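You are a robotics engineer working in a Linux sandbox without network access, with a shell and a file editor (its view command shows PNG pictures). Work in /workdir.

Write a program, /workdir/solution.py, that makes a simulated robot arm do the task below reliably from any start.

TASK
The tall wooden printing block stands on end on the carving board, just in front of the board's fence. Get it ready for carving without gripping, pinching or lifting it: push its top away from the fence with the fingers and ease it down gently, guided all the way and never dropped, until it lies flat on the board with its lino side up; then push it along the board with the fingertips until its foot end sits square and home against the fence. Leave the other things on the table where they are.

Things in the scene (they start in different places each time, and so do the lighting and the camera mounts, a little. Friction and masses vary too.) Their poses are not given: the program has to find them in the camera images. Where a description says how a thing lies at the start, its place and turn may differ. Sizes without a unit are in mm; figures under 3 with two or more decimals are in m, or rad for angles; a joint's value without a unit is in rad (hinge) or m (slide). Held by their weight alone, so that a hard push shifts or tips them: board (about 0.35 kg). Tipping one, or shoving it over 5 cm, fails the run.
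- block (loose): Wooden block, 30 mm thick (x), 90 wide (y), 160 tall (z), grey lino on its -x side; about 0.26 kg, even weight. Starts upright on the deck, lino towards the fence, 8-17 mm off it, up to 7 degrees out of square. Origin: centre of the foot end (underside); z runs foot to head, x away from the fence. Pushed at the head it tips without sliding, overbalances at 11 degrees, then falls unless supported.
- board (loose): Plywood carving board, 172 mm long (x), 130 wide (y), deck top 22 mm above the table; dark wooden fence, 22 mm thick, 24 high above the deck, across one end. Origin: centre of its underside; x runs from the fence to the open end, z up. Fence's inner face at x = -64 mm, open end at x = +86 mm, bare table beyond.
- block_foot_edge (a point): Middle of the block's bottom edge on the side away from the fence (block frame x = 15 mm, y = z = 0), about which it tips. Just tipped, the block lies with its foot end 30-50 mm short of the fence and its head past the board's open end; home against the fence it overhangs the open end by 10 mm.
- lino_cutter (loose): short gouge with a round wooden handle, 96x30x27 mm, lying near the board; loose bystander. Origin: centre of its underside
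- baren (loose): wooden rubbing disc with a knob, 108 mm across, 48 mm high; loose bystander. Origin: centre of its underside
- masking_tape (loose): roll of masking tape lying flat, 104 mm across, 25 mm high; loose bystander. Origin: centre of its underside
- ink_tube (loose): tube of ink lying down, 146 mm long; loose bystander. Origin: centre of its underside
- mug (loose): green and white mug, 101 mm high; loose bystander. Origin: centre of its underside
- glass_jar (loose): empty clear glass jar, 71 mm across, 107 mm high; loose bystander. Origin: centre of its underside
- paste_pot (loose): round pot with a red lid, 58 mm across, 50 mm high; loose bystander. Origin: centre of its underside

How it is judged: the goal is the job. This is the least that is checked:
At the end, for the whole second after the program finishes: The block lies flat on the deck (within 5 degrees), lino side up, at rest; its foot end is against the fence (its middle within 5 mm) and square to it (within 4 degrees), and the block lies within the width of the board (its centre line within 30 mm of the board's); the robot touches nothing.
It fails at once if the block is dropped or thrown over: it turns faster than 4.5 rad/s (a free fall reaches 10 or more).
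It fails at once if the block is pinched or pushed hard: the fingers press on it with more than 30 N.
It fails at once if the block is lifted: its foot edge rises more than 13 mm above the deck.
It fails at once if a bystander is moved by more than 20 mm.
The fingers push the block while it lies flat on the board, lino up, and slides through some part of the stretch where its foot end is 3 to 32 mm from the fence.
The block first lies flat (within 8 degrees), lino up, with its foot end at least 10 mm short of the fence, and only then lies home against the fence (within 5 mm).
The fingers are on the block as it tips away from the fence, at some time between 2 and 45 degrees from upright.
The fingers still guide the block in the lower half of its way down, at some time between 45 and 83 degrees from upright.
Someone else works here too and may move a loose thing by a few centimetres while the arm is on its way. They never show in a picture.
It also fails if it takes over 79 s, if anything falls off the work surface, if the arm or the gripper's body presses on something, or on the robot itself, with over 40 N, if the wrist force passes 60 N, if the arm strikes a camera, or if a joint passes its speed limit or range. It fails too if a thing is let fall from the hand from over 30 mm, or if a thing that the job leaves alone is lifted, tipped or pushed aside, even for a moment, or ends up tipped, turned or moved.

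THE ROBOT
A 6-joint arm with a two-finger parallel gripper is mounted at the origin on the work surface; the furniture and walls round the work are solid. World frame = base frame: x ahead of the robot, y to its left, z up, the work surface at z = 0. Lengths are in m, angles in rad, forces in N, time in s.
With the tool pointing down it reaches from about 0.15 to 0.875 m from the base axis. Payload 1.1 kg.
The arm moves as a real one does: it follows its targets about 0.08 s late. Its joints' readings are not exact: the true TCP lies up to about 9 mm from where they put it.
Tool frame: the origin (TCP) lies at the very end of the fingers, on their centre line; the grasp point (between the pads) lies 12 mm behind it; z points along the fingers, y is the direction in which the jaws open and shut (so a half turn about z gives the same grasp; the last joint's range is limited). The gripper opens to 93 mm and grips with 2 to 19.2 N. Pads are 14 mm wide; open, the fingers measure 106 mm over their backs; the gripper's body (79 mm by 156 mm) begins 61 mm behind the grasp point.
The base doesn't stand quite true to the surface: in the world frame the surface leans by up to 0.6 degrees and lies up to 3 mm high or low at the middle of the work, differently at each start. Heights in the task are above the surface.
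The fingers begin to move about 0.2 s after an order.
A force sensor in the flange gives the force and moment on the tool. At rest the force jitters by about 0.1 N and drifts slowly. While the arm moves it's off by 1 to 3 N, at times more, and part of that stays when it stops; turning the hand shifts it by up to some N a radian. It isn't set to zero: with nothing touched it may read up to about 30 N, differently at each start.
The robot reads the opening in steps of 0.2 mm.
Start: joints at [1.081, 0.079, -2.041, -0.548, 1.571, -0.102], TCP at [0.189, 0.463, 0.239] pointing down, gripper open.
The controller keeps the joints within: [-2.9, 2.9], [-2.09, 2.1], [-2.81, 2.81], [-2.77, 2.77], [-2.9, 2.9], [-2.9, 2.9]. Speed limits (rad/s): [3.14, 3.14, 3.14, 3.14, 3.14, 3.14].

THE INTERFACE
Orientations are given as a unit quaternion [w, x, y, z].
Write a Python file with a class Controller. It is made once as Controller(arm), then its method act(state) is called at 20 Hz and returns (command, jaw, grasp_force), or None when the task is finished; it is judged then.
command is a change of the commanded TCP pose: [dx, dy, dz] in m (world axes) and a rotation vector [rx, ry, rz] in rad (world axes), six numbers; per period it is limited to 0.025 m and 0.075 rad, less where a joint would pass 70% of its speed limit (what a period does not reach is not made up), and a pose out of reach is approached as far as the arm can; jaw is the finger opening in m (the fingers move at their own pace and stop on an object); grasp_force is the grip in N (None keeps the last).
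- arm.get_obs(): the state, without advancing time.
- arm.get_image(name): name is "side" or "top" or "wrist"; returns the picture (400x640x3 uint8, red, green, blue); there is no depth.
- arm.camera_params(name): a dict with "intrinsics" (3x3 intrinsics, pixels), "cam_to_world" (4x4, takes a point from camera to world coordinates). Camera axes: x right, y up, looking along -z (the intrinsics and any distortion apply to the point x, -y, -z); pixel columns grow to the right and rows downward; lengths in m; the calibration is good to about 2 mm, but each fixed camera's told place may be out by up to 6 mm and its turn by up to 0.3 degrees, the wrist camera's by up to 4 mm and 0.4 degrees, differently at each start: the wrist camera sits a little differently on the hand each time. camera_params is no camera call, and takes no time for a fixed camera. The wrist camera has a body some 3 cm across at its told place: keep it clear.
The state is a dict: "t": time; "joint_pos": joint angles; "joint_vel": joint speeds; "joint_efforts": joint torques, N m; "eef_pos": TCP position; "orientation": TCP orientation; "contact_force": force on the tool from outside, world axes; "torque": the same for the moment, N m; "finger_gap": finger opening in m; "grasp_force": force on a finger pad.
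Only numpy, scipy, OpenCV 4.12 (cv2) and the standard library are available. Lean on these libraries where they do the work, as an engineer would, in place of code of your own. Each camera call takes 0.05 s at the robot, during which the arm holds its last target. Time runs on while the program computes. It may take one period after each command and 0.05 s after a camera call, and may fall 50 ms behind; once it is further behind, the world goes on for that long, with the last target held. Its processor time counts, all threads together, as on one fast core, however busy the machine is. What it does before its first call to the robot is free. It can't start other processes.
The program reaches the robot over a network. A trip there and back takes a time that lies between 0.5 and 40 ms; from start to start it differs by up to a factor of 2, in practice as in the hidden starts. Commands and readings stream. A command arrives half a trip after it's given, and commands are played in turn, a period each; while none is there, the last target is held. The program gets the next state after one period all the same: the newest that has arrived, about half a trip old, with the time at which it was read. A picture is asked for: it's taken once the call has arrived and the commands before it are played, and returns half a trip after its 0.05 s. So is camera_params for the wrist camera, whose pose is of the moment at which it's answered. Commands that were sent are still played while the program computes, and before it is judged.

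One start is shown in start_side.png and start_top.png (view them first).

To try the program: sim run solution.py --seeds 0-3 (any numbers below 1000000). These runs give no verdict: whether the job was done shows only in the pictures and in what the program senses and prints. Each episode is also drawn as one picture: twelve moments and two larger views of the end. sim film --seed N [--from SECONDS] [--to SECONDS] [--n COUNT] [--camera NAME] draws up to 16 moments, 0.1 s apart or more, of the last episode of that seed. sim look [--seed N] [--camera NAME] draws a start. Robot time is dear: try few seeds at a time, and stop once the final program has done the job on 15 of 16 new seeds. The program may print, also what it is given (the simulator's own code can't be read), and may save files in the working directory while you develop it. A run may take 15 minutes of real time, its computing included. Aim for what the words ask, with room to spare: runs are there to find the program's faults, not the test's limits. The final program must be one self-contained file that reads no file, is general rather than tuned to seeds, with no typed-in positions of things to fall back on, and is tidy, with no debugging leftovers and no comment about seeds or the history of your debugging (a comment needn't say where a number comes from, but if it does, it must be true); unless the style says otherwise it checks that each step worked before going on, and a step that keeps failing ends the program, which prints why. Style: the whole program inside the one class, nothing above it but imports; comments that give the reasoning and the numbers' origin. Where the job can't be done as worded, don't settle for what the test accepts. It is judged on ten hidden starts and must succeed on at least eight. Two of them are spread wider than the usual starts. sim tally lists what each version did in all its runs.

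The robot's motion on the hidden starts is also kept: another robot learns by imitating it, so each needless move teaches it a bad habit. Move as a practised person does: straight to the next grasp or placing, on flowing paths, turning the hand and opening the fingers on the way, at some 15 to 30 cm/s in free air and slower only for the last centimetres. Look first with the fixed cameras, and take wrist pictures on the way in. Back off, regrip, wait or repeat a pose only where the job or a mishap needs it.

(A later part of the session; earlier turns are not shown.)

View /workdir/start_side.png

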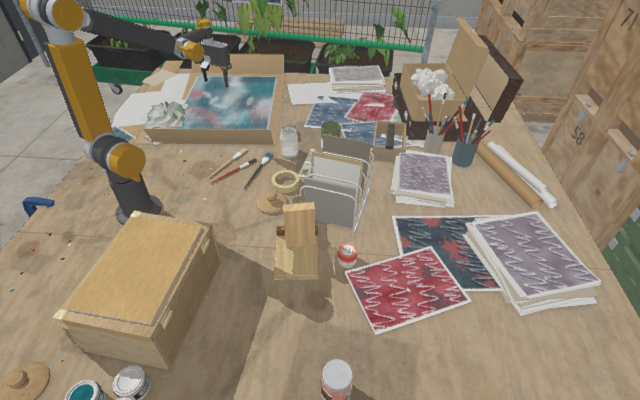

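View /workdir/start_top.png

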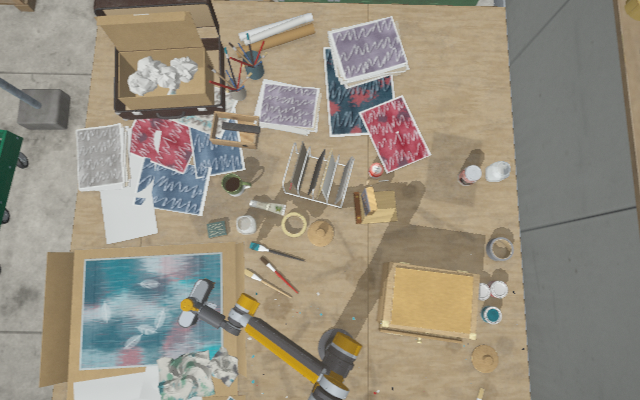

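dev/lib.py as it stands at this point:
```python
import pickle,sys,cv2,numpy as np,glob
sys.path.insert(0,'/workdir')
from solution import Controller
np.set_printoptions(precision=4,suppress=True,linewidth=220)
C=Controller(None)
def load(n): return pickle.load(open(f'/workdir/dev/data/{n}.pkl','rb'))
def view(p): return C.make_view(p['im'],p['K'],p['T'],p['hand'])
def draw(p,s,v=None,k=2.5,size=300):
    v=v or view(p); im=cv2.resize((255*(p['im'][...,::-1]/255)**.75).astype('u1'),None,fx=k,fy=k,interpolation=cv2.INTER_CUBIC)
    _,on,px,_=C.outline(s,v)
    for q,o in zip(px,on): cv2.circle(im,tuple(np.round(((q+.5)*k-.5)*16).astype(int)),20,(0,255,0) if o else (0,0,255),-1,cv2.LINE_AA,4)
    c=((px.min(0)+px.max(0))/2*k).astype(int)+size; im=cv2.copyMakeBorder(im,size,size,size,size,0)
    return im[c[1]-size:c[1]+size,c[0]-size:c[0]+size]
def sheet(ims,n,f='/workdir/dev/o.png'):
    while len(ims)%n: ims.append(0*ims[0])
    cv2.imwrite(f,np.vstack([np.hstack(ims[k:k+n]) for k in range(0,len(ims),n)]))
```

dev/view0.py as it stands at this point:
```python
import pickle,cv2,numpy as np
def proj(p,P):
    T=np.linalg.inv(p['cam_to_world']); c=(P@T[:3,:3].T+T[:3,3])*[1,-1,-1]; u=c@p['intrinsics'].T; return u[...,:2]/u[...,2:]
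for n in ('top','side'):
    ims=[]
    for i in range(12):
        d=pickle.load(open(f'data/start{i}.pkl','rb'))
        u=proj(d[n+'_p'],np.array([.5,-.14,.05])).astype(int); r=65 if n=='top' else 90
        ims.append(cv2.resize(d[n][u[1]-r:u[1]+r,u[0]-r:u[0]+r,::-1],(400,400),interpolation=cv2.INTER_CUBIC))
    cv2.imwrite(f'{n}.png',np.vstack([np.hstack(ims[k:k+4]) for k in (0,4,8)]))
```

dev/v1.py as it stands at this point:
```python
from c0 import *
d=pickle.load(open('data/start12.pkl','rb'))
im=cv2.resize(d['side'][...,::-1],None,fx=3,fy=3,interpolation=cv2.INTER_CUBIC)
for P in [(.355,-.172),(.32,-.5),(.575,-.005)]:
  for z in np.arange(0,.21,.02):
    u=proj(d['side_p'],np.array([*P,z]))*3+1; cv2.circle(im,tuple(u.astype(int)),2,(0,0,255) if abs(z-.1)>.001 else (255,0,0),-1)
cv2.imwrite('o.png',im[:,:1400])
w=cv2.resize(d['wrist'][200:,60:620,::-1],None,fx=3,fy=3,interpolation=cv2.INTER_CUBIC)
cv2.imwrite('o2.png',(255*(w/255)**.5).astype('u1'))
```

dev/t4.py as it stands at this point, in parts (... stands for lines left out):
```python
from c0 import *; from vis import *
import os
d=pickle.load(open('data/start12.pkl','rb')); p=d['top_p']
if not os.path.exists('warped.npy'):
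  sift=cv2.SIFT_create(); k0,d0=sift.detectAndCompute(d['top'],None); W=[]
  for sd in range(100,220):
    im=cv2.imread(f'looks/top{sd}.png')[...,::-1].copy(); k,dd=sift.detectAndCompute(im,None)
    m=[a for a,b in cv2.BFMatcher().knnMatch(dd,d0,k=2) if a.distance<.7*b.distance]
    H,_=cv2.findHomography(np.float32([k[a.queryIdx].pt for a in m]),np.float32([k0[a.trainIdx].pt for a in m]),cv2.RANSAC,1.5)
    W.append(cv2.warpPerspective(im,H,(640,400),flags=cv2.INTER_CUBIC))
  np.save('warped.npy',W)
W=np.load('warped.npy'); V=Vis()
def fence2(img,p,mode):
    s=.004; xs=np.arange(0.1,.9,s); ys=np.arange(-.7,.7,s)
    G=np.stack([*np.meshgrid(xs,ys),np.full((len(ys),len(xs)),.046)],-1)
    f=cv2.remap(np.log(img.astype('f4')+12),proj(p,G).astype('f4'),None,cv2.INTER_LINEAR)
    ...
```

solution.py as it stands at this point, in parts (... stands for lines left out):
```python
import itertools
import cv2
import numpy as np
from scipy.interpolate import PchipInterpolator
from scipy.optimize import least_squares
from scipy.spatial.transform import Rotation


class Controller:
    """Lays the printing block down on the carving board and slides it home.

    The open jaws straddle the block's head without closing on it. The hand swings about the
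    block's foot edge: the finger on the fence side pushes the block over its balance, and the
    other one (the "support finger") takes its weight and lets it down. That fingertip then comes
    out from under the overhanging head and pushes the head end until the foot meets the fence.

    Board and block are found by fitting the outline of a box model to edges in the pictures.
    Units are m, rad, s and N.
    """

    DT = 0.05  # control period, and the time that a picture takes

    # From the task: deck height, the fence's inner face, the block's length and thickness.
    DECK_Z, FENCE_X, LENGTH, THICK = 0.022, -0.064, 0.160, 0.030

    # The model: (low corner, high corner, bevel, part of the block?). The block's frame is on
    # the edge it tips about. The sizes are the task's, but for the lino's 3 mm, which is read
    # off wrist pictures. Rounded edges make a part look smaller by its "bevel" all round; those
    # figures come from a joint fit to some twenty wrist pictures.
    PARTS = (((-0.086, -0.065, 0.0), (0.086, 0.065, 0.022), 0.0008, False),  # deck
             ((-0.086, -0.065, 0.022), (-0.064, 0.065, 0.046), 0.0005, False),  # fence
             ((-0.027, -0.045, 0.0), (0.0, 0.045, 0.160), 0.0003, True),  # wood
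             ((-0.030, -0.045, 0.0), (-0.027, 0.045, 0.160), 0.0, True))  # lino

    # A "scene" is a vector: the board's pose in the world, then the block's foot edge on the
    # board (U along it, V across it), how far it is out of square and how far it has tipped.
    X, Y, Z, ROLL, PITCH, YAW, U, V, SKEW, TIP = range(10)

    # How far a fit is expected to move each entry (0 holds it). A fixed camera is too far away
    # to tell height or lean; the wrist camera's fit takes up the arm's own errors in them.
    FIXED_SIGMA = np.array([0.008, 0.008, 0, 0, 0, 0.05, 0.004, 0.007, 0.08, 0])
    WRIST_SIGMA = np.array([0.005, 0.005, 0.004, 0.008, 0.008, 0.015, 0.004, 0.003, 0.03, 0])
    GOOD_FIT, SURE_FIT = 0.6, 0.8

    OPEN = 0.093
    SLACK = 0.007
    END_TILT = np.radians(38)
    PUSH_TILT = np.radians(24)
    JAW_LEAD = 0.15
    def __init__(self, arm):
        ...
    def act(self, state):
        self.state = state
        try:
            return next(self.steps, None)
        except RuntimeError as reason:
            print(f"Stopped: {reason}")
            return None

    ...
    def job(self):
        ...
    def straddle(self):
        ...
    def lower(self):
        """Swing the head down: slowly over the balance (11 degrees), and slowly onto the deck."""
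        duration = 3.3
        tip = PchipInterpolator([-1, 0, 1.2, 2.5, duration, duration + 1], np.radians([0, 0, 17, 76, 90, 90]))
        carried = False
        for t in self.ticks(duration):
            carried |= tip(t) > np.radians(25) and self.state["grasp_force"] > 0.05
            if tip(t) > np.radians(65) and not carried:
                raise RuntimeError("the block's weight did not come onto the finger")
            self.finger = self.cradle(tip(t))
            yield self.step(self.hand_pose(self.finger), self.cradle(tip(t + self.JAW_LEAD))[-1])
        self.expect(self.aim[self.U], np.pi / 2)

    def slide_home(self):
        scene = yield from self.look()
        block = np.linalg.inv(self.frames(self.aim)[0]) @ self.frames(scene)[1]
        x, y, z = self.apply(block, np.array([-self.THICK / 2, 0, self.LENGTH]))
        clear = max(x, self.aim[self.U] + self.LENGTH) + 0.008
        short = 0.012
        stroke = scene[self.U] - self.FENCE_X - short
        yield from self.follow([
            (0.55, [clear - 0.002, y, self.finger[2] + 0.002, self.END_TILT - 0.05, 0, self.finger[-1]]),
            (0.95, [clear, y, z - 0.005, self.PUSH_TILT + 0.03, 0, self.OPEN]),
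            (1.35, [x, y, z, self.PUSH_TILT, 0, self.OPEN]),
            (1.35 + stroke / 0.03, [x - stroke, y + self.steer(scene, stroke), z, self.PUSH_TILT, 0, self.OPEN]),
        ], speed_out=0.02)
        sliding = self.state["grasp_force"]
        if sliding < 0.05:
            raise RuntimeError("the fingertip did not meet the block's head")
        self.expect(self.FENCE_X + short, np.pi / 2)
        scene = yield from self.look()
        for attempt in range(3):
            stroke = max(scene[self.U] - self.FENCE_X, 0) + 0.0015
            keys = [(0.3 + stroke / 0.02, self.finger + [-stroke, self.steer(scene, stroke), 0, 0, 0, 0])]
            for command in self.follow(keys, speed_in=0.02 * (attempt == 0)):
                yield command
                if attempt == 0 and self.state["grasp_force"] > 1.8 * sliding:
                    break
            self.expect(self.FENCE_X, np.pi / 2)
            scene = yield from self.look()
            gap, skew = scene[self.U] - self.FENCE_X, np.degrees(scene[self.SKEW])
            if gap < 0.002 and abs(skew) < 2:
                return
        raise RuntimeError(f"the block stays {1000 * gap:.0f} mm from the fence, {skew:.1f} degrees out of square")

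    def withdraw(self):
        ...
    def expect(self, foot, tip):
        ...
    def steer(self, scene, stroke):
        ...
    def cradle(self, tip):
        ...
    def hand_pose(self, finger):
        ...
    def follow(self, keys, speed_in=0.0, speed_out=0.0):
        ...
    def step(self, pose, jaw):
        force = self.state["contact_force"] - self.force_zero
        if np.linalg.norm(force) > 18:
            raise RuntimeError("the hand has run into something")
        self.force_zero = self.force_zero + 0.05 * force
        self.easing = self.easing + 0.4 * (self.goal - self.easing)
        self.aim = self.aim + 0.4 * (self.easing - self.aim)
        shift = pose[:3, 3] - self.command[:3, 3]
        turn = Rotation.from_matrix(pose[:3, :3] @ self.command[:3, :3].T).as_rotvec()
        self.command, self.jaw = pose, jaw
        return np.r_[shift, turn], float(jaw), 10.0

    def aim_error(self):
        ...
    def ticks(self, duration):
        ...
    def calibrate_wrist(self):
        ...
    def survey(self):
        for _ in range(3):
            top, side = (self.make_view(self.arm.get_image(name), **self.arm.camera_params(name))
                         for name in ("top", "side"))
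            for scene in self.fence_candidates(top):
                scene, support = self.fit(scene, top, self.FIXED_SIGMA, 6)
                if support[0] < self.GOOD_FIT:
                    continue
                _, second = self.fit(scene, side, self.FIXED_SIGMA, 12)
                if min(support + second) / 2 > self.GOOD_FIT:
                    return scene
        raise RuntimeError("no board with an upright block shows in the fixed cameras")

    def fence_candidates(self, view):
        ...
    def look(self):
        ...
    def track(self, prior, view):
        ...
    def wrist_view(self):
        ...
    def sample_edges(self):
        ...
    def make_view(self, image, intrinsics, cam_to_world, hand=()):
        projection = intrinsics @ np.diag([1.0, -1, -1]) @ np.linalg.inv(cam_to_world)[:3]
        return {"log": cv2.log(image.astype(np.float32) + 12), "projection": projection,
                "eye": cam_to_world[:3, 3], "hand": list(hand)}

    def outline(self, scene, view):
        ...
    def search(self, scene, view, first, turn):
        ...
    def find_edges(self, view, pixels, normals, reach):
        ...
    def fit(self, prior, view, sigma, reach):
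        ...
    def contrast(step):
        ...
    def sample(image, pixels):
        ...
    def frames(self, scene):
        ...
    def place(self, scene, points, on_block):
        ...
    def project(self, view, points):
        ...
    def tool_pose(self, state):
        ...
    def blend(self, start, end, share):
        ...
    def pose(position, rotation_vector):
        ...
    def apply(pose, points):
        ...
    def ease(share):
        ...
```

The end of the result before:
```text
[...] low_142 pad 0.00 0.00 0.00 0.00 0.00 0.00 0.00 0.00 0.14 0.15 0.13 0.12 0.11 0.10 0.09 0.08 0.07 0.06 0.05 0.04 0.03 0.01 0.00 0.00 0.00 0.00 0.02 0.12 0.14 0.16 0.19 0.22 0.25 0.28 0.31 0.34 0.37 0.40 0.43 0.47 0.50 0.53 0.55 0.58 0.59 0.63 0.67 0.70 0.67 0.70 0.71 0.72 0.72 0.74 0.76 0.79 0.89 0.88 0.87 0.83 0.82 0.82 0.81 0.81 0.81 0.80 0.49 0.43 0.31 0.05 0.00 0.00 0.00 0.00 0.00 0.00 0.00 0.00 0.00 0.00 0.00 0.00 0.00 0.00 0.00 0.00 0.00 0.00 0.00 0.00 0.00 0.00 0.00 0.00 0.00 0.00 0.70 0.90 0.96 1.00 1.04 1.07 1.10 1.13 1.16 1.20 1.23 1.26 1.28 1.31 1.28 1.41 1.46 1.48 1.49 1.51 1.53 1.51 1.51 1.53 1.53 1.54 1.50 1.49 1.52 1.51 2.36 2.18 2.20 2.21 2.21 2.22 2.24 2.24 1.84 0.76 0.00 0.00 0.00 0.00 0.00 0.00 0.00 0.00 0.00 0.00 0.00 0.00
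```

```bash
cd /workdir/dev; python3 - <<'E'
from lib import *
log,pics=load('b_212'); w=[p for p in pics if len(p['hand'])]
a=draw(w[0],w[0]['fits'][0][0],size=400); b=cv2.resize(w[0]['im'][...,::-1],(1280,800))
im=np.full((600,2080,3),255,'u1')
for n,col,o in (('b_212',(0,0,255),0),('b_151',(255,0,0),0)):
    log,_=load(n); t=np.array([l[0]['t'] for l in log]); p=np.array([l[0]['eef_pos'] for l in log]); v=np.linalg.norm(np.diff(p,axis=0),axis=1)/np.maximum(np.diff(t),1e-3)
    cv2.polylines(im,[np.c_[t[1:]*160,590-v*1600].astype(int)],False,col,2)
for k in range(4): cv2.line(im,(0,590-160*k),(2080,590-160*k),(180,180,180))
cv2.imwrite('o.png',np.vstack([np.hstack([a,b]),im]))
E
```

View /workdir/dev/o.png

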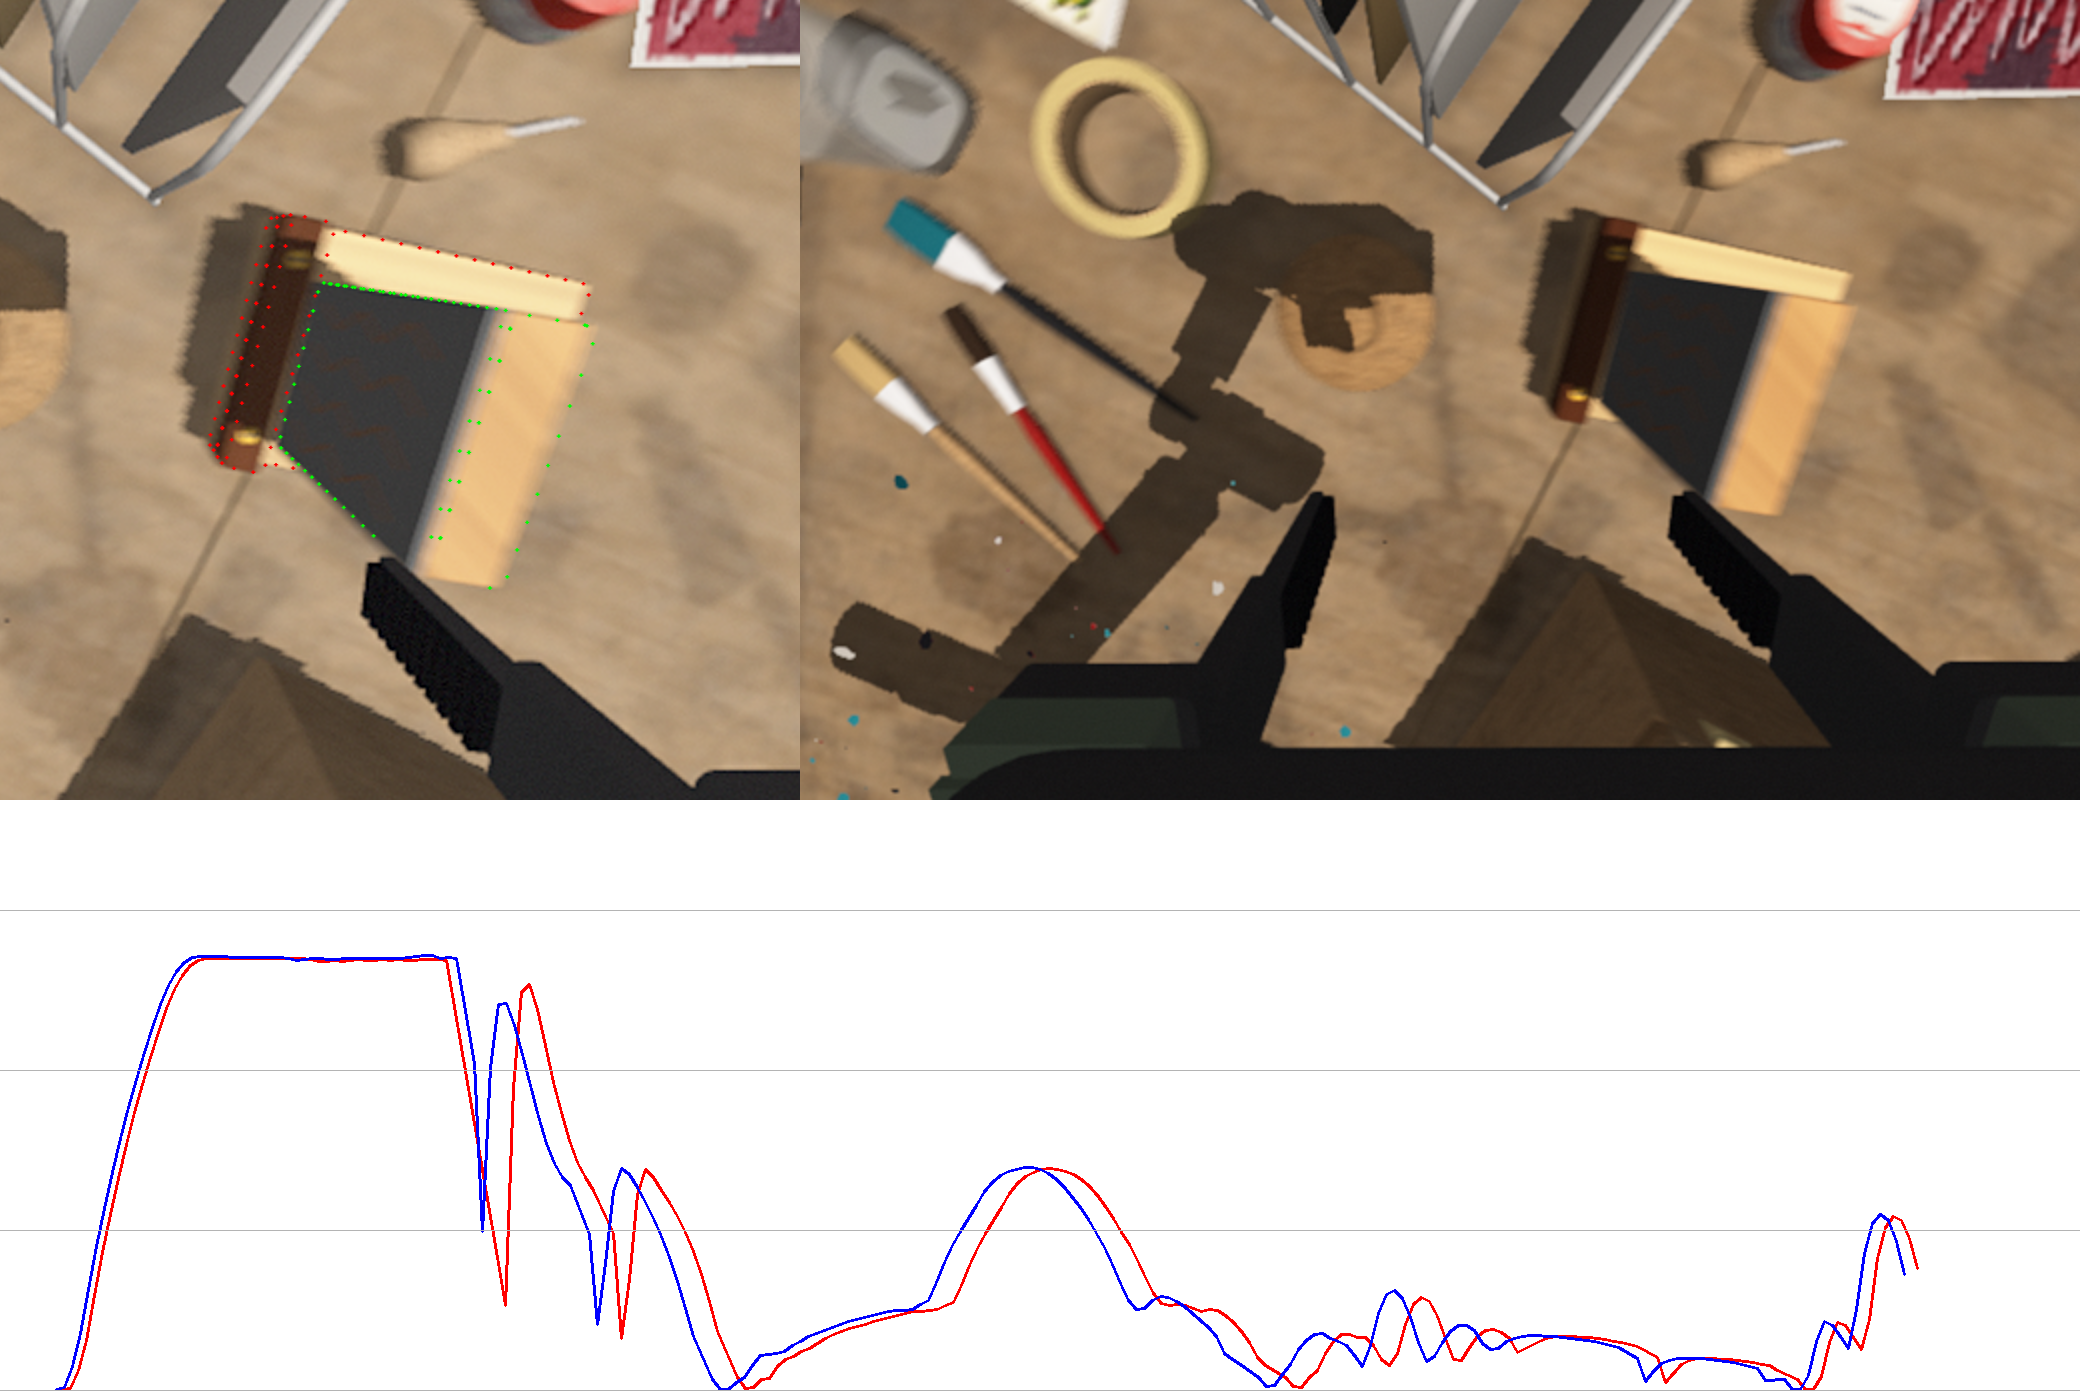

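```bash
cd /workdir; cat > solution.py <<'E'
import itertools

import cv2
import numpy as np
from scipy.interpolate import BPoly, PchipInterpolator
from scipy.optimize import least_squares
from scipy.spatial.transform import Rotation


class Controller:
    """Lays the printing block down on the carving board and slides it home.

    The jaws straddle the block's head without closing on it. The hand swings about the block's
    foot edge: the finger on the fence side pushes the block over its balance, and the other one
    (the "support finger") takes its weight and lets it down. That fingertip then comes out from
    under the overhanging head and pushes the head end until the foot meets the fence.

    Board and block are found by fitting the outline of a box model to edges in the pictures.
    The steps are generators that yield one command per period. Units are m, rad, s and N.
    """

    DT = 0.05  # the control period, and the time that a picture takes

    # From the task: deck height, the fence's inner face, the block's length and thickness.
    DECK_Z, FENCE_X, LENGTH, THICK = 0.022, -0.064, 0.160, 0.030

    # The model: (low corner, high corner, bevel, part of the block?). The block's frame is on
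    # the edge it tips about. The sizes are the task's, but for the lino's 3 mm, which is read
    # off wrist pictures. Rounded edges make a part look smaller by its "bevel" all round; those
    # figures come from a joint fit to some twenty wrist pictures.
    PARTS = (((-0.086, -0.065, 0.0), (0.086, 0.065, 0.022), 0.0008, False),  # deck
             ((-0.086, -0.065, 0.022), (-0.064, 0.065, 0.046), 0.0005, False),  # fence
             ((-0.027, -0.045, 0.0), (0.0, 0.045, 0.160), 0.0003, True),  # wood
             ((-0.030, -0.045, 0.0), (-0.027, 0.045, 0.160), 0.0, True))  # lino

    # A "scene" is a vector: the board's pose in the world, then the block's foot edge on the
    # board (U along it, V across it), how far it is out of square and how far it has tipped.
    X, Y, Z, ROLL, PITCH, YAW, U, V, SKEW, TIP = range(10)

    # How far a fit is expected to move each entry (0 holds it). A fixed camera is too far away
    # to tell height or lean; the wrist camera's fit takes up the arm's own errors in them.
    FIXED_SIGMA = np.array([0.008, 0.008, 0, 0, 0, 0.05, 0.004, 0.007, 0.08, 0])
    WRIST_SIGMA = np.array([0.005, 0.005, 0.004, 0.008, 0.008, 0.015, 0.004, 0.003, 0.03, 0])

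    # A fit's "support" is the share of the outline that lies on an edge in the picture. Right
    # fits measure about 0.8 to 1; the lying block, in the hand's shadow, gives the lowest.
    GOOD_FIT, SURE_FIT = 0.65, 0.8

    OPEN = 0.093  # the jaws' full opening
    SLACK = 0.007  # play between the pads: no pinch, yet under 3 degrees from push to catch
    HOVER = 0.09  # travel height above the straddle: the fingertips pass 7 cm over the head
    PUSH_TILT = np.radians(24)  # lifts the idle finger 2 cm clear of the lino
    PUSH_SPEED = 0.03  # slow enough for the block to stop when the finger does
    JAW_LEAD = 0.15  # the fingers were measured to answer this much later than the arm

    def __init__(self, arm):
        cv2.setNumThreads(1)
        self.arm = arm
        self.boxes = [(np.array([np.add(low, bevel), np.subtract(high, bevel)]), on_block)
                      for low, high, bevel, on_block in self.PARTS]
        self.points, self.tangents, self.on_block = self.sample_edges()
        # Where the fit's trials start, in sigmas from its first guess.
        self.scatter = np.vstack([np.zeros(9), np.random.default_rng(0).normal(size=(39, 9))])
        self.steps = self.job()

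    def act(self, state):
        self.state = state
        try:
            return next(self.steps, None)
        except RuntimeError as reason:
            print(f"Stopped: {reason}")
            return None

    # ------------------------------------------------------------------ the job

    def job(self):
        self.command = self.tool_pose(self.state)
        self.force_zero = self.state["contact_force"]
        self.calibrate_wrist()
        # "scene" is the latest estimate. The hand steers by "aim", which glides after "goal"
        # so that a new estimate bends the path and doesn't jerk it.
        self.scene = self.survey()
        self.goal = self.easing = self.aim = self.scene
        self.end_tilt = self.choose_tilt()
        yield from self.straddle()
        yield from self.lower()
        yield from self.slide_home()
        yield from self.withdraw()

    def choose_tilt(self):
        """How far from vertical the hand leans when the block comes down.

        The head's edge rests on the pad as on a ramp. In trials the foot stayed put at 38
        degrees, and at 27 the steeper ramp slid it 8 mm. More lean would swing the gripper's
        body out over the table. For a far board some is given up to keep the wrist (0.23 m
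        beyond the board's centre) within its reach, which the arm's links put at 0.9 m.
        """
        wrist = self.apply(self.frames(self.scene)[0], np.array([0.23, 0, 0]))
        return np.radians(np.interp(np.hypot(*wrist[:2]), [0.80, 0.90], [38, 30]))

    def straddle(self):
        """Get a finger on each side of the head, and check in a picture that they are."""
        for _ in range(3):
            yield from self.approach()
            self.goal = yield from self.look()
            if self.aim_error() < 0.006:
                break
            # The block has been moved under the hand: go straight up, and come down afresh.
            start = self.command
            for t in self.ticks(0.9):
                yield self.step(self.pose([0, 0, self.HOVER * self.ease(t / 0.9)], [0, 0, 0]) @ start, self.OPEN)
        else:
            raise RuntimeError("the block keeps turning out not to be between the fingers")
        for _ in self.ticks(1.5):
            if self.state["finger_gap"] < self.jaw + 0.005:
                return
            yield self.step(self.hand_pose(self.cradle(0)), self.jaw)
        raise RuntimeError("the jaws did not narrow round the block's head")

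    def approach(self):
        """One sweep across the table that curves down onto the head as the jaws narrow."""
        speed, ramp, descent, overlap = 0.29, 0.8, 1.1, 0.45
        start = self.command
        length = np.linalg.norm((self.hand_pose(self.cradle(0)) - start)[:2, 3])
        across = max(length / speed, 1.0) + ramp
        end = across - overlap + descent
        travel = PchipInterpolator([0, ramp, across - ramp, across], [0, 1, 1, 0]).antiderivative()
        t, looked = 0.0, False
        while t < end:
            # The picture is taken in the bend: the hand is slow there, so there is little blur,
            # and it is the last moment to find that someone has moved the block.
            if not looked and t >= across - 0.15:
                self.goal = yield from self.look(spread=1.6)
                looked = True
            # Open jaws allow 31 mm either way. If further off, the hand first gets over the head.
            if not looked or self.aim_error() < 0.02:
                t += self.DT
            target = self.hand_pose(self.cradle(0))
            target[2, 3] += self.HOVER * (1 - self.ease((t - across + overlap) / descent))
            jaw = np.interp(t, [end - 0.65, end - 0.15], [self.OPEN, self.THICK + self.SLACK])
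            yield self.step(self.blend(start, target, travel(min(t, across)) / travel(across)), jaw)

    def lower(self):
        """Swing the head down: slowly over the balance (11 degrees), and slowly onto the deck.

        At 0.3 rad/s over the balance, the block crosses the slack and reaches the support
        finger at about 1 rad/s by calculation, against the 4.5 that counts as dropped.
        """
        duration = 3.3
        swing = PchipInterpolator([0, 0.35, 1.1, 1.9, 2.8, duration], [0, 0.28, 0.34, 1.0, 0.34, 0]).antiderivative()

        def tip(t):
            return np.pi / 2 * swing(min(t, duration)) / swing(duration)

        carried = False
        for t in self.ticks(duration):
            # The pad reads zero when free, and 0.1 N or more under the block beyond 25 degrees.
            carried |= tip(t) > np.radians(25) and self.state["grasp_force"] > 0.05
            if tip(t) > np.radians(65) and not carried:
                raise RuntimeError("the block's weight did not come onto the finger")
            self.finger = self.cradle(tip(t))
            yield self.step(self.hand_pose(self.finger), self.cradle(tip(t + self.JAW_LEAD))[-1])

    def slide_home(self):
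        """Come round to the middle of the head end, and push the block up to the fence."""
        scene = yield from self.look_at_lying_block(self.aim[self.U])
        block = np.linalg.inv(self.frames(self.aim)[0]) @ self.frames(scene)[1]
        x, y, z = self.apply(block, np.array([-self.THICK / 2, 0, self.LENGTH]))

        # Back out level, which eases down a head that is still on the pad, and rise only when
        # some 10 mm clear of it. The loop meets the head end at about the pushing speed.
        start, back = self.finger, max(x, self.aim[self.U] + self.LENGTH)
        yield from self.glide(1.3, start,
                              [back + 0.014, y, start[2] - 0.001, self.end_tilt - 0.05, 0, start[-1]],
                              [back + 0.018, y, self.DECK_Z, self.PUSH_TILT, 0, self.OPEN],
                              [x + 0.008, y, z, self.PUSH_TILT, 0, self.OPEN],
                              [x, y, z, self.PUSH_TILT, 0, self.OPEN])

        # Push to 12 mm short, and measure what is left with the finger on the block.
        short = 0.012
        stroke = max(scene[self.U] - self.FENCE_X - short, 0.008)
        yield from self.glide(stroke / self.PUSH_SPEED, self.pushed(scene, stroke))
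        sliding = self.state["grasp_force"]
        if sliding < 0.05:
            raise RuntimeError("the fingertip did not meet the block's head")
        scene = yield from self.look_at_lying_block(self.FENCE_X + short)

        # The board is held only by its weight, so the push goes just 1.5 mm past the measured
        # gap. The pad's force was seen to about double at the fence, which ends it sooner.
        limit = 1.8 * sliding
        for _ in range(3):
            stroke = max(scene[self.U] - self.FENCE_X, 0) + 0.0015
            home = self.pushed(scene, stroke)
            for command in self.glide(max(2 * stroke / self.PUSH_SPEED, 0.4), home, home):
                yield command
                if self.state["grasp_force"] > limit:
                    break
            scene = yield from self.look_at_lying_block(self.FENCE_X)
            gap, skew = scene[self.U] - self.FENCE_X, np.degrees(scene[self.SKEW])
            if gap < 0.002 and abs(skew) < 2:  # under half of the task's 5 mm and 4 degrees
                return
            limit = np.inf  # a corner may be on the fence already, and has to be pushed square
        raise RuntimeError(f"the block stays {1000 * gap:.0f} mm from the fence, {skew:.1f} degrees out of square")

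    def withdraw(self):
        """Leave the head end backwards first, so as not to lift it, and then go up."""
        away = self.finger + [0.015, 0, 0.035, -0.1, 0, 0]
        yield from self.glide(0.8, self.finger, self.finger + [0.018, 0, 0, 0, 0, 0], away, away)

    # ------------------------------------------------------------------ motion
    # A "finger" vector places the hand by the support finger, in the board's frame:
    # [x, y, z of the pad's tip, the hand's tilt from vertical, its skew, the jaw opening].

    def cradle(self, tip):
        """The finger vector that has the head on the support pad with the block tipped by `tip`."""
        share = tip / (np.pi / 2)
        # The hand turns with the block at first, which keeps the slack even, and then falls behind.
        tilt = self.end_tilt * (1 - (1 - share) ** (np.pi / 2 / self.end_tilt))
        # The head's edge slides down the pad, so friction helps to carry it. With 12 mm of pad
        # left under it at the end, the fingertip is about 8 mm above the table.
        depth = 0.022 - 0.010 * share
        # The jaws open as the block lies more and more aslant between them.
        gap = self.THICK / np.cos(tip - tilt) + depth * np.tan(tip - tilt) + self.SLACK * (1 + 2 * share**2)
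        # Well tipped, the block swivels easily on its foot edge: the pad carries the head square.
        skew = self.aim[self.SKEW] * (1 - self.ease((share - 0.4) / 0.55))
        foot = self.pose([self.aim[self.U], self.aim[self.V], self.DECK_Z], [0, 0, skew])
        pad = self.pose(self.LENGTH * np.array([np.sin(tip), 0, np.cos(tip)]), [0, tilt, 0])
        # At the start the slack is shared between the two sides.
        point = self.apply(foot @ pad, np.array([self.SLACK / 2 * max(0, 1 - 3 * share), 0, -depth]))
        return np.array([*point, tilt, skew, gap])

    def pushed(self, scene, stroke):
        """The finger vector after pushing the lying block by `stroke`.

        Led sideways by its head, the block turns about a point near its foot, which steers it
        square; the slope is kept well inside the pad's friction. The slight rise keeps the
        fingertip from bearing down on the overhanging head.
        """
        sideways = np.clip(-0.14 * scene[self.SKEW], -0.4 * stroke, 0.4 * stroke)
        return self.finger + [-stroke, sideways, 0.025 * stroke, 0, 0, 0]

    def hand_pose(self, finger):
        """The TCP's pose in the world. The support finger is the one on the tool's +y side."""
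        *point, tilt, skew, gap = finger
        tool = np.array([[0, 1, 0, -gap / 2], [1, 0, 0, 0], [0, 0, -1, 0], [0, 0, 0, 1]])
        return self.frames(self.aim)[0] @ self.pose(point, [0, 0, skew]) @ self.pose(0, [0, tilt, 0]) @ tool

    def glide(self, duration, *controls):
        """Follow a Bezier curve of finger vectors from the present one; a doubled end is at rest."""
        path = BPoly(np.array([self.finger, *controls])[:, None], [0, duration])
        for t in self.ticks(duration):
            self.finger = path(t)
            yield self.step(self.hand_pose(self.finger), path(min(t + self.JAW_LEAD, duration))[-1])

    def step(self, pose, jaw):
        """The command that takes the target to `pose`, unless the hand has hit something."""
        # The sensor's zero wanders as the hand turns, so it is followed with a lag of 1 s.
        # The job needs a few newtons; the limit on the fingers is 30.
        force = self.state["contact_force"] - self.force_zero
        if np.linalg.norm(force) > 20:
            raise RuntimeError("the hand has run into something")
        self.force_zero = self.force_zero + self.DT * force
        # Two lags in a row: a correction sets in smoothly and is done in about 0.4 s.
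        self.easing = self.easing + 0.4 * (self.goal - self.easing)
        self.aim = self.aim + 0.4 * (self.easing - self.aim)
        shift = pose[:3, 3] - self.command[:3, 3]
        turn = Rotation.from_matrix(pose[:3, :3] @ self.command[:3, :3].T).as_rotvec()
        self.command, self.jaw = pose, jaw
        # The grip force only holds the opening: the jaws never close on the block.
        return np.r_[shift, turn], float(jaw), 10.0

    def aim_error(self):
        """How far, in plan, the upright block's head is from where the hand is heading."""
        return np.linalg.norm((self.frames(self.goal)[1] - self.frames(self.aim)[1])[:2] @ [0, 0, self.LENGTH, 1])

    def ticks(self, duration):
        return np.linspace(0, duration, round(duration / self.DT) + 1)[1:]

    # ------------------------------------------------------------------ looking

    def calibrate_wrist(self):
        """Find where the wrist camera sits on the hand from where the fingertips show.

        Its told place may be 4 mm out, which is half of the fingertip's room under the head.
        """
        camera = self.arm.camera_params("wrist")
        self.wrist_intrinsics = camera["intrinsics"]
        self.wrist_mount = np.linalg.inv(self.command) @ camera["cam_to_world"]
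        view = self.make_view(self.arm.get_image("wrist"), self.wrist_intrinsics, self.wrist_mount)
        # Points on each pad's tip (11 mm wide in the pictures): on its inner edge, and on the
        # edge nearest the camera. Going outward from them the picture turns from dark to light.
        half = self.state["finger_gap"] / 2
        points = np.array([[0, -half, 0], [0, half, 0], [0.0055, -half - 0.002, 0], [0.0055, half + 0.002, 0]])
        outward = np.array([[1, 0], [-1, 0], [0, -1], [0, -1]])
        offsets = np.arange(-9, 9.1, 0.25)
        shift = np.zeros(3)
        for _ in range(2):
            lines = self.project(view, points - shift)[:, None] + offsets[:, None] * outward[:, None]
            light, dark = (np.exp(self.sample(view["log"], lines + side * outward[:, None])) for side in (1, -1))
            found = lines[range(4), (light - dark).sum(axis=2).argmax(axis=1)]

            def residuals(trial):
                return np.r_[np.sum((self.project(view, points - trial) - found) * outward, axis=1), trial / 0.004]

            shift = least_squares(residuals, shift, x_scale=0.001).x
        if np.linalg.norm(shift) < 0.006:  # more than that is a misreading: keep the told place
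            self.wrist_mount[:3, 3] += shift

    def survey(self):
        """Find board and block in the top camera, with the side camera as a second witness."""
        for _ in range(3):
            top, side = (self.make_view(self.arm.get_image(name), **self.arm.camera_params(name))
                         for name in ("top", "side"))
            for guess in self.fence_guesses(top):
                scene, support = self.fit(guess, top, self.FIXED_SIGMA, 6)
                _, second = self.fit(scene, side, self.FIXED_SIGMA, 12)
                if min(support + second) / 2 > self.GOOD_FIT and np.mean([support, second]) > self.SURE_FIT:
                    return scene
        raise RuntimeError("no board with an upright block shows in the fixed cameras")

    def fence_guesses(self, view):
        """Scenes for the likeliest brown bars of the fence's size in front of the robot, best first."""
        cell = 0.004  # about a pixel of the top camera
        (near, right, _), (far, left, height) = self.PARTS[1][:2]
        x, y = np.meshgrid(np.arange(0.1, 0.9, cell), np.arange(-0.8, 0.8, cell))
        plan = self.sample(view["log"], self.project(view, np.dstack([x, y, np.full_like(x, height)])))
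        # Brown: redder and darker than the table, but not purple. The median stands for the
        # table, so the light's colour and strength drop out.
        red, green, blue = cv2.split(plan - np.median(plan, axis=(0, 1)))
        brown = np.clip(np.minimum(red - green, -green / 2) / 0.2, 0, 1) * (green - blue > -0.12)
        a, b = np.meshgrid(*[np.arange(-20, 21) * cell] * 2)
        yaws = np.radians(np.arange(-180, 0, 6))
        scores = []
        for yaw in yaws:
            outside = np.maximum(abs(a * np.cos(yaw) + b * np.sin(yaw)) - (far - near) / 2,
                                 abs(b * np.cos(yaw) - a * np.sin(yaw)) - (left - right) / 2)
            bar, rim = outside < 0, (outside >= 0) & (outside < 3 * cell)
            scores.append(cv2.filter2D(brown, -1, (bar / bar.sum() - rim / rim.sum()).astype(np.float32)))
        best, best_yaw = np.max(scores, axis=0), yaws[np.argmax(scores, axis=0)]
        for _ in range(8):
            peak = np.unravel_index(best.argmax(), best.shape)
            best[np.hypot(x - x[peak], y - y[peak]) < 0.03] = -1
            for yaw in (best_yaw[peak], best_yaw[peak] + np.pi):
                guess = np.zeros(10)
                guess[:2] = [x[peak], y[peak]] - (near + far) / 2 * np.array([np.cos(yaw), np.sin(yaw)])
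                guess[self.YAW] = yaw
                guess[self.U] = self.FENCE_X + 0.0125 + self.THICK  # it starts 8 to 17 mm off the fence
                yield guess

    def look(self, spread=1.0):
        """Bring the scene up to date from a wrist picture; `spread` widens the expected error."""
        for _ in range(3):
            scene, support = self.track(self.scene, self.wrist_view(), spread)
            if min(support) >= self.GOOD_FIT:
                self.scene = scene
                return scene
            yield self.step(self.command, self.jaw)
        posture = "lying flat" if self.scene[self.TIP] else "standing"
        raise RuntimeError(f"the wrist camera does not see the block {posture} on the board")

    def look_at_lying_block(self, foot):
        """Check that the block lies flat, and measure it; its foot end is expected at `foot`."""
        self.scene = self.scene.copy()
        self.scene[[self.U, self.SKEW, self.TIP]] = foot, 0, np.pi / 2
        return (yield from self.look())

    def track(self, prior, view, spread):
        """Fit near `prior`; failing that, search for a moved board, and then for a moved block."""
        sigma, reach = spread * self.WRIST_SIGMA, round(18 * spread)
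        enough = self.GOOD_FIT if prior[self.TIP] else self.SURE_FIT
        best = self.fit(prior, view, sigma, reach)
        for first, turn in ((self.X, self.YAW), (self.U, self.SKEW)):
            if min(best[1]) < enough:
                board_found = first == self.U and best[1][0] > self.GOOD_FIT
                start = np.r_[best[0][:self.U], prior[self.U:]] if board_found else prior
                for guess in self.search(start, view, first, turn):
                    best = max(best, self.fit(guess, view, sigma, reach), key=lambda fit: sum(fit[1]))
        return best

    def wrist_view(self):
        before = self.arm.get_obs()
        image = self.arm.get_image("wrist")
        after = self.arm.get_obs()
        # The picture shows the start of its 0.05 s, between the two readings.
        share = self.DT / max(after["t"] - before["t"], self.DT)
        tool = self.blend(self.tool_pose(after), self.tool_pose(before), share)
        # Boxes round the fingers and the gripper's body, as far as they hide things in the picture.
        half = after["finger_gap"] / 2
        hand = np.array([[[-0.010, half - 0.003, -0.075], [0.010, half + 0.012, 0.003]],
                         [[-0.010, -half - 0.012, -0.075], [0.010, -half + 0.003, 0.003]],
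                         [[-0.04, -0.1, -0.14], [0.02, 0.1, -0.071]]])
        return self.make_view(image, self.wrist_intrinsics, tool @ self.wrist_mount, [(tool, box) for box in hand])

    # ------------------------------------------------------------------ outline fitting

    def sample_edges(self):
        """Points every 10 mm along the model's edges, their directions, and which are the block's."""
        rows = []
        for (low, high), on_block in self.boxes:
            for axis, i, j in itertools.product(range(3), (0, 1), (0, 1)):
                count = round((high - low)[axis] / 0.010)
                for k in range(count):
                    share = np.roll([(k + 0.5) / count, i, j], axis)
                    rows.append((low + share * (high - low), np.eye(3)[axis], on_block))
        return map(np.array, zip(*rows))

    def make_view(self, image, intrinsics, cam_to_world, hand=()):
        """A picture with its camera. In log colours an edge is as strong in shade as in light."""
        projection = intrinsics @ np.diag([1.0, -1, -1]) @ np.linalg.inv(cam_to_world)[:3]
        return {"log": cv2.log(image.astype(np.float32) + 12),  # the offset tames noise in the blacks
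                "projection": projection, "eye": cam_to_world[:3, 3], "hand": list(hand)}

    def outline(self, scene, view):
        """The model points in sight, which are the block's, their pixels, and the edges' normals."""
        frames = self.frames(scene)
        world = self.place(scene, self.points, self.on_block)
        pixels = self.project(view, world)
        seen = np.all((pixels > 6) & (pixels < np.array(view["log"].shape[1::-1]) - 7), axis=1)
        for frame, box in [(frames[on_block], box) for box, on_block in self.boxes] + view["hand"]:
            # Does the sight line cross the box (shrunk, so as not to hide its own near edges)?
            to_box = np.linalg.inv(frame)
            eye = self.apply(to_box, view["eye"])
            cuts = (box + [[1e-4], [-1e-4]] - eye)[:, None] / (self.apply(to_box, world) - eye + 1e-12)
            enter, leave = cuts.min(axis=0).max(axis=1), cuts.max(axis=0).min(axis=1)
            seen &= ~((enter < leave) & (enter < 1) & (leave > 0))
        along = self.project(view, self.place(scene, self.points + 1e-3 * self.tangents, self.on_block)) - pixels
        normals = along[:, ::-1] * [-1, 1] / np.linalg.norm(along, axis=1, keepdims=True)
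        return self.points[seen], self.on_block[seen], pixels[seen], normals[seen]

    def search(self, scene, view, first, turn):
        """The five best distinct scenes within 6 cm (entry `first` and the next) and 15 degrees."""
        steps = np.linspace(-0.06, 0.06, 41)
        shifts = np.array(list(itertools.product(steps, steps)))
        unit = np.eye(len(scene))
        blurred = cv2.GaussianBlur(view["log"], (0, 0), 1.2)
        guesses, scores = [], []
        for angle in np.radians(np.arange(-15, 16, 5)):
            turned = scene + angle * unit[turn]
            points, on_block, _, normals = (column[::3] for column in self.outline(turned, view))
            if len(points) < 10:
                return
            world = self.place(turned, points, on_block)
            moves = [self.place(turned + unit[k], points, on_block) - world for k in (first, first + 1)]
            pixels = self.project(view, world + np.tensordot(shifts, moves, 1))
            step = self.sample(blurred, pixels + 2 * normals) - self.sample(blurred, pixels - 2 * normals)
            scores.append(np.sqrt(np.minimum(self.contrast(step), 0.5)).mean(axis=1))
            guesses.append(turned + shifts @ unit[first:first + 2])
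        guesses, scores = np.vstack(guesses), np.concatenate(scores)
        for _ in range(5):
            guess = guesses[scores.argmax()]
            scores[np.all(abs(guesses - guess) <= 2 * self.WRIST_SIGMA + 0.06 * unit[turn], axis=1)] = -1
            yield guess

    def find_edges(self, view, pixels, normals, reach):
        """Offsets and strengths (0 to 1) of the five clearest edges within `reach` pixels of each point."""
        offsets = np.arange(-reach - 1, reach + 1.1, 0.5)
        lines = pixels[:, None] + offsets[:, None] * normals[:, None]
        sideways = (normals[:, ::-1] * [-1, 1])[:, None]
        profile = sum(self.sample(view["log"], lines + k * sideways) for k in (-1.5, 0, 1.5)) / 3
        contrast = self.contrast(profile[:, 3:] - profile[:, :-3])
        left, middle, right = contrast[:, :-2], contrast[:, 1:-1], contrast[:, 2:]
        vertex = 0.25 * (left - right) / np.minimum(left - 2 * middle + right, -1e-6)  # of a parabola
        offsets = (offsets[3:] + offsets[:-3])[1:-1] / 2 + vertex
        # Faint steps are noise or grain; the cap keeps hard shadows from outvoting real edges.
        strength = np.sqrt(np.clip((middle - 0.04) / 0.4, 0, 1)) * (middle >= left) * (middle > right)
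        clearest = np.argsort(-strength, axis=1)[:, :5]
        return np.take_along_axis(offsets, clearest, 1).T, np.take_along_axis(strength, clearest, 1).T

    def fit(self, prior, view, sigma, reach):
        """The scene near `prior` that best fits the picture, and its support (board, block).

        Fence, deck, lino and their shadows give many parallel edges, and a single descent can
        settle on the wrong one. So a batch of scattered trials runs at once, by reweighted least
        squares with a narrowing tolerance (in pixels), and the best goes on to a finer round.
        """
        basis = np.diag(sigma)[sigma > 0]
        change = np.zeros(len(basis))
        rounds = ((reach, 40, (4, 3, 2, 1.5, 1)), (reach / 2, 16, (2, 1.5, 1)), (2, 1, (1, 0.7, 0.7)))
        for span, count, tolerances in rounds:
            scene = prior + change @ basis
            points, on_block, pixels, normals = self.outline(scene, view)
            if len(points) < 20:
                return prior, np.zeros(2)
            edges, strength = self.find_edges(view, pixels, normals, span)
            nudged = np.array([self.place(scene + 0.01 * row, points, on_block) for row in basis])
            slope = np.sum((self.project(view, nudged) - pixels) * normals, axis=2) / 0.01
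            trials = self.scatter[:count, :len(basis)] * np.sqrt(count / len(self.scatter))
            for tolerance in tolerances:
                # Each point is pulled by its likeliest edge only, and the prior holds back.
                pull = strength[:, None] / (1 + ((edges[:, None] - trials @ slope) / tolerance) ** 2) ** 2
                pull *= (pull == pull.max(axis=0)) / tolerance**2
                stiffness = (slope * pull.sum(axis=0)[:, None]) @ slope.T + np.eye(len(basis))
                load = (pull * edges[:, None]).sum(axis=0) @ slope.T - change
                trials = np.linalg.solve(stiffness, load[..., None])[..., 0]
            miss = edges[:, None] - trials @ slope
            agreement = (strength[:, None] / (1 + miss**2)).max(axis=0).sum(axis=1)
            change = change + trials[np.argmax(agreement - 0.2 * np.sum((change + trials) ** 2, axis=1))]
        on_edge = np.any((abs(miss[:, 0]) < 1) & (strength > 0.2), axis=0)
        support = [on_edge[part].sum() / max(part.sum(), 10) for part in (~on_block, on_block)]
        return prior + change @ basis, np.array(support)

    @staticmethod
    def contrast(step):
        """The size of a step in log colour. Hue counts double, as shadows hardly change it."""
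        grey = step.mean(axis=-1)
        return np.sqrt(grey**2 + 4 * np.sum((step - grey[..., None]) ** 2, axis=-1))

    @staticmethod
    def sample(image, pixels):
        return cv2.remap(image, pixels.astype(np.float32), None, cv2.INTER_LINEAR, borderMode=cv2.BORDER_REPLICATE)

    # ------------------------------------------------------------------ geometry

    def frames(self, scene):
        """The poses of the board and of the block in the world."""
        lean = self.pose(scene[:3], [scene[self.ROLL], scene[self.PITCH], 0])
        board = lean @ self.pose(0, [0, 0, scene[self.YAW]])
        foot = self.pose([scene[self.U], scene[self.V], self.DECK_Z], [0, 0, scene[self.SKEW]])
        return board, board @ foot @ self.pose(0, [0, scene[self.TIP], 0])

    def place(self, scene, points, on_block):
        board, block = self.frames(scene)
        return np.where(on_block[:, None], self.apply(block, points), self.apply(board, points))

    def project(self, view, points):
        rays = self.apply(view["projection"], points)
        return rays[..., :2] / rays[..., 2:]

    def tool_pose(self, state):
        return self.pose(state["eef_pos"], Rotation.from_quat(state["orientation"], scalar_first=True).as_rotvec())

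    def blend(self, start, end, share):
        """The pose that is `share` of the way from `start` to `end`."""
        turn = Rotation.from_matrix(start[:3, :3].T @ end[:3, :3]).as_rotvec()
        pose = start @ self.pose(0, share * turn)
        pose[:3, 3] += share * (end - start)[:3, 3]
        return pose

    @staticmethod
    def pose(position, rotation_vector):
        pose = np.eye(4)
        pose[:3, :3], pose[:3, 3] = cv2.Rodrigues(np.array(rotation_vector, float))[0], position
        return pose

    @staticmethod
    def apply(pose, points):
        return points @ pose[:3, :3].T + pose[:3, 3]

    @staticmethod
    def ease(share):
        return 0.5 - 0.5 * np.cos(np.pi * np.clip(share, 0, 1))
E
cd dev; cat > t7.py <<'E'
from lib import *
import itertools
if sys.argv[1]=='both':
  D=[pickle.load(open(f'data/start{i}.pkl','rb')) for i in range(14)]
  D=[[C.make_view(d[n],**d[n+'_p']) for n in('top','side')] for d in D]+[[view(p) for p in load(n)[1][1:3]] for n in('b_101','b_216','b_212','b_151')]
  for top,side in D:
    R=[]
    for g in itertools.islice(C.fence_guesses(top),10):
        s,q=C.fit(g,top,C.FIXED_SIGMA,6); s2,q2=C.fit(s,side,C.FIXED_SIGMA,12); R.append(np.r_[q,q2])
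    R=np.array(R); m=R.mean(1); o=np.argsort(-m); print(o[:3],m[o[:3]].round(2),R[o[0]].round(2),R[o[1]].round(2))
elif sys.argv[1]=='top':
  p=pickle.load(open('data/start12.pkl','rb'))['top_p']; out=[]
  for im in np.load('warped.npy'):
    top=C.make_view(im,**p); R=np.array([C.fit(g,top,C.FIXED_SIGMA,6)[1] for g in itertools.islice(C.fence_guesses(top),6)]); m=R.mean(1); k=int(np.argmax(m>.8)); out.append([k,*R[k],m[:k].max(initial=0),m.max()-m[k]])
  out=np.array(out); print(np.percentile(out,[0,2,50,98,100],axis=0)); print(out[out[:,0]>0])
else:
  rng=np.random.default_rng(1)
  for n in 'a_1 a_4 a_142 b_101 b_216 b_212 b_151 b_2'.split():
    p=[p for p in load(n)[1] if len(p['hand'])][1]; v=view(p); ref,q=C.track(p['fits'][-1][0],v,1); bad=[]; wide=0
    for k in range(20):
        pr=ref+rng.normal(size=10)*[.006,.006,0,0,0,.012,.0015,.0015,.025,0]; pr[2:5]=0
        wide+=min(C.fit(pr,v,1.6*C.WRIST_SIGMA,29)[1])<.8
        s,qq=C.track(pr,v,1.6); h=(C.frames(s)[1]-C.frames(ref)[1])[:3]@[0,0,.16,1]
        if np.linalg.norm(h)>.002 or abs(s[6]-ref[6])>.002: bad.append((h*1000).round(1))
    print(n,q,'wide',wide,bad)
E
export OMP_NUM_THREADS=1; for m in both top first; do python3 t7.py $m > $m.txt & done; wait; cat both.txt top.txt first.txt
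```

```text
[0 2 4] [0.96 0.73 0.6 ] [0.98 1.   0.96 0.9 ] [0.66 1.   0.38 0.9 ]
[0 2 4] [0.98 0.76 0.73] [0.98 0.99 0.99 0.98] [0.6  0.89 0.77 0.78]
[0 4 6] [0.96 0.84 0.8 ] [0.97 0.99 0.91 0.97] [0.73 0.76 0.9  0.96]
[0 4 2] [0.95 0.82 0.67] [0.98 0.88 1.   0.92] [0.67 0.69 1.   0.91]
[0 4 6] [0.97 0.94 0.86] [0.99 0.93 0.98 0.99] [1.   0.79 0.98 0.99]
[0 2 6] [0.95 0.83 0.6 ] [0.98 0.91 0.94 0.99] [0.67 0.72 0.96 0.98]
[0 4 2] [0.96 0.91 0.77] [0.94 0.97 0.95 0.98] [0.79 0.93 0.95 0.98]
[0 2 6] [0.95 0.72 0.61] [0.86 0.99 0.97 0.96] [0.62 0.78 0.84 0.63]
[0 4 6] [0.95 0.81 0.54] [0.88 1.   1.   0.93] [0.67 0.7  1.   0.88]
[0 2 6] [0.98 0.86 0.83] [1.   0.94 0.99 0.97] [0.62 0.86 0.97 0.98]
[0 4 6] [0.96 0.87 0.62] [0.95 1.   0.91 0.99] [0.56 1.   0.92 0.99]
[0 6 8] [0.93 0.82 0.66] [0.99 0.96 0.9  0.87] [0.66 0.82 0.91 0.87]
[0 2 6] [0.96 0.78 0.75] [0.97 0.94 0.95 0.98] [0.62 0.57 0.95 0.98]
[0 6 2] [0.96 0.81 0.74] [0.98 0.97 0.97 0.9 ] [0.54 0.84 0.96 0.91]
[0 4 2] [0.96 0.84 0.73] [0.89 0.98 1.   0.97] [0.83 0.55 1.   0.98]
[0 2 6] [0.97 0.94 0.51] [0.94 0.99 0.96 0.99] [0.81 0.99 0.96 0.99]
[2 8 3] [0.99 0.92 0.54] [0.97 1.   0.99 1.  ] [0.7  1.   0.99 1.  ]
[0 2 4] [0.97 0.83 0.58] [0.96 0.97 1.   0.96] [0.67 0.73 1.   0.93]
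[[0.     0.8583 0.8284 0.     0.    ]
 [0.     0.8792 0.876  0.     0.    ]
 [0.     0.9649 0.9851 0.     0.    ]
 [0.     1.     1.     0.     0.    ]
 [2.     1.     1.     0.4587 0.015 ]]
[[2.     0.9846 1.     0.4587 0.    ]]
a_1 [1.     0.9778] wide 2 []
a_4 [0.981 0.963] wide 3 []
a_142 [0.945  0.9111] wide 8 []
b_101 [1.     0.9185] wide 4 []
b_216 [1.     0.9556] wide 4 []
b_212 [1.     0.9339] wide 3 [array([-8.9, -2.3, -0.2]), array([-8.7, -2.2, -0.2])]
b_151 [0.9783 0.9704] wide 5 []
b_2 [0.9815 0.9556] wide 8 [array([-0.2,  0.3,  3.6]), array([0.1, 0.2, 2.5]), array([-0. ,  0.2,  2.9]), array([0.1, 0.2, 2.5]), array([-0.2,  0.3,  2.9]), array([0.1, 0.2, 2.5])]
```

```bash
cd /workdir; python3 - <<'E'
s=open('solution.py').read()
def rep(a,b):
    global s
    assert s.count(a)==1,a
    s=s.replace(a,b)
a=s.index('    def track('); b=s.index('    def wrist_view')
s=s[:a]+'''    def track(self, prior, view, rough):
        """Fit near `prior`; failing that, search for a moved board, and then for a moved block."""
        sigma = self.WRIST_SIGMA.copy()
        guess = prior
        if rough:  # the fixed cameras' errors and the arm's own add up to about 2 cm
            sigma[self.Z] *= 2
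            guess = next(self.search(prior, view, self.X, self.YAW, 0.021, 0), prior)
        best = self.fit(guess, view, sigma, 18)
        enough = self.GOOD_FIT if prior[self.TIP] else self.SURE_FIT
        for first, turn in ((self.X, self.YAW), (self.U, self.SKEW)):
            if min(best[1]) < enough:
                board_found = first == self.U and best[1][0] > self.GOOD_FIT
                start = np.r_[best[0][:self.U], prior[self.U:]] if board_found else prior
                for guess in self.search(start, view, first, turn, 0.06, 15):
                    best = max(best, self.fit(guess, view, sigma, 18), key=lambda fit: sum(fit[1]))
        return best

'''+s[b:]
rep('''    def search(self, scene, view, first, turn):
        """The five best distinct scenes within 6 cm (entry `first` and the next) and 15 degrees."""
        steps = np.linspace(-0.06, 0.06, 41)''','''    def search(self, scene, view, first, turn, span, degrees):
        """The five best distinct scenes on a grid: `span` in entry `first` and the next, `degrees` in `turn`."""
        steps = np.arange(-span, span + 0.001, 0.003)''')
rep("np.arange(-15, 16, 5)","np.arange(-degrees, degrees + 1, 5)")
rep("self.look(spread=1.6)","self.look(rough=True)")
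rep('''    def look(self, spread=1.0):
        """Bring the scene up to date from a wrist picture; `spread` widens the expected error."""''','''    def look(self, rough=False):
        """Bring the scene up to date from a wrist picture; `rough` if it is only roughly known."""''')
rep("self.wrist_view(), spread)","self.wrist_view(), rough)")
rep('''        """How far, in plan, the upright block's head is from where the hand is heading."""
        return np.linalg.norm((self.frames(self.goal)[1] - self.frames(self.aim)[1])[:2] @ [0, 0, self.LENGTH, 1])
''','''        """How far the upright head is from where the hand is heading. Its width forgives more."""
        goal = np.linalg.inv(self.frames(self.aim)[1]) @ self.frames(self.goal)[1]
        across, along, _ = self.apply(goal, np.array([0, 0, self.LENGTH]))
        return np.hypot(across, along / 2)
''')
open('solution.py','w').write(s)
E
cd dev; sed -i "s/C.track(p\['fits'\]\[-1\]\[0\],v,1)/C.track(p['fits'][-1][0],v,False)/; s/wide+=min.*/t=time.time()/; s/s,qq=C.track(pr,v,1.6);/s,qq=C.track(pr,v,True); wide+=time.time()-t>.15;/; s/^import itertools/import itertools,time/" t7.py; OMP_NUM_THREADS=1 python3 t7.py first
```

```text
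a_1 [1.     0.9778] wide 0 []
a_4 [0.981 0.963] wide 0 []
a_142 [0.945  0.9111] wide 1 []
b_101 [1.     0.9185] wide 0 []
b_216 [1.     0.9556] wide 1 []
b_212 [1.     0.9339] wide 0 []
b_151 [0.9783 0.9704] wide 0 []
b_2 [0.9815 0.9556] wide 1 []
```

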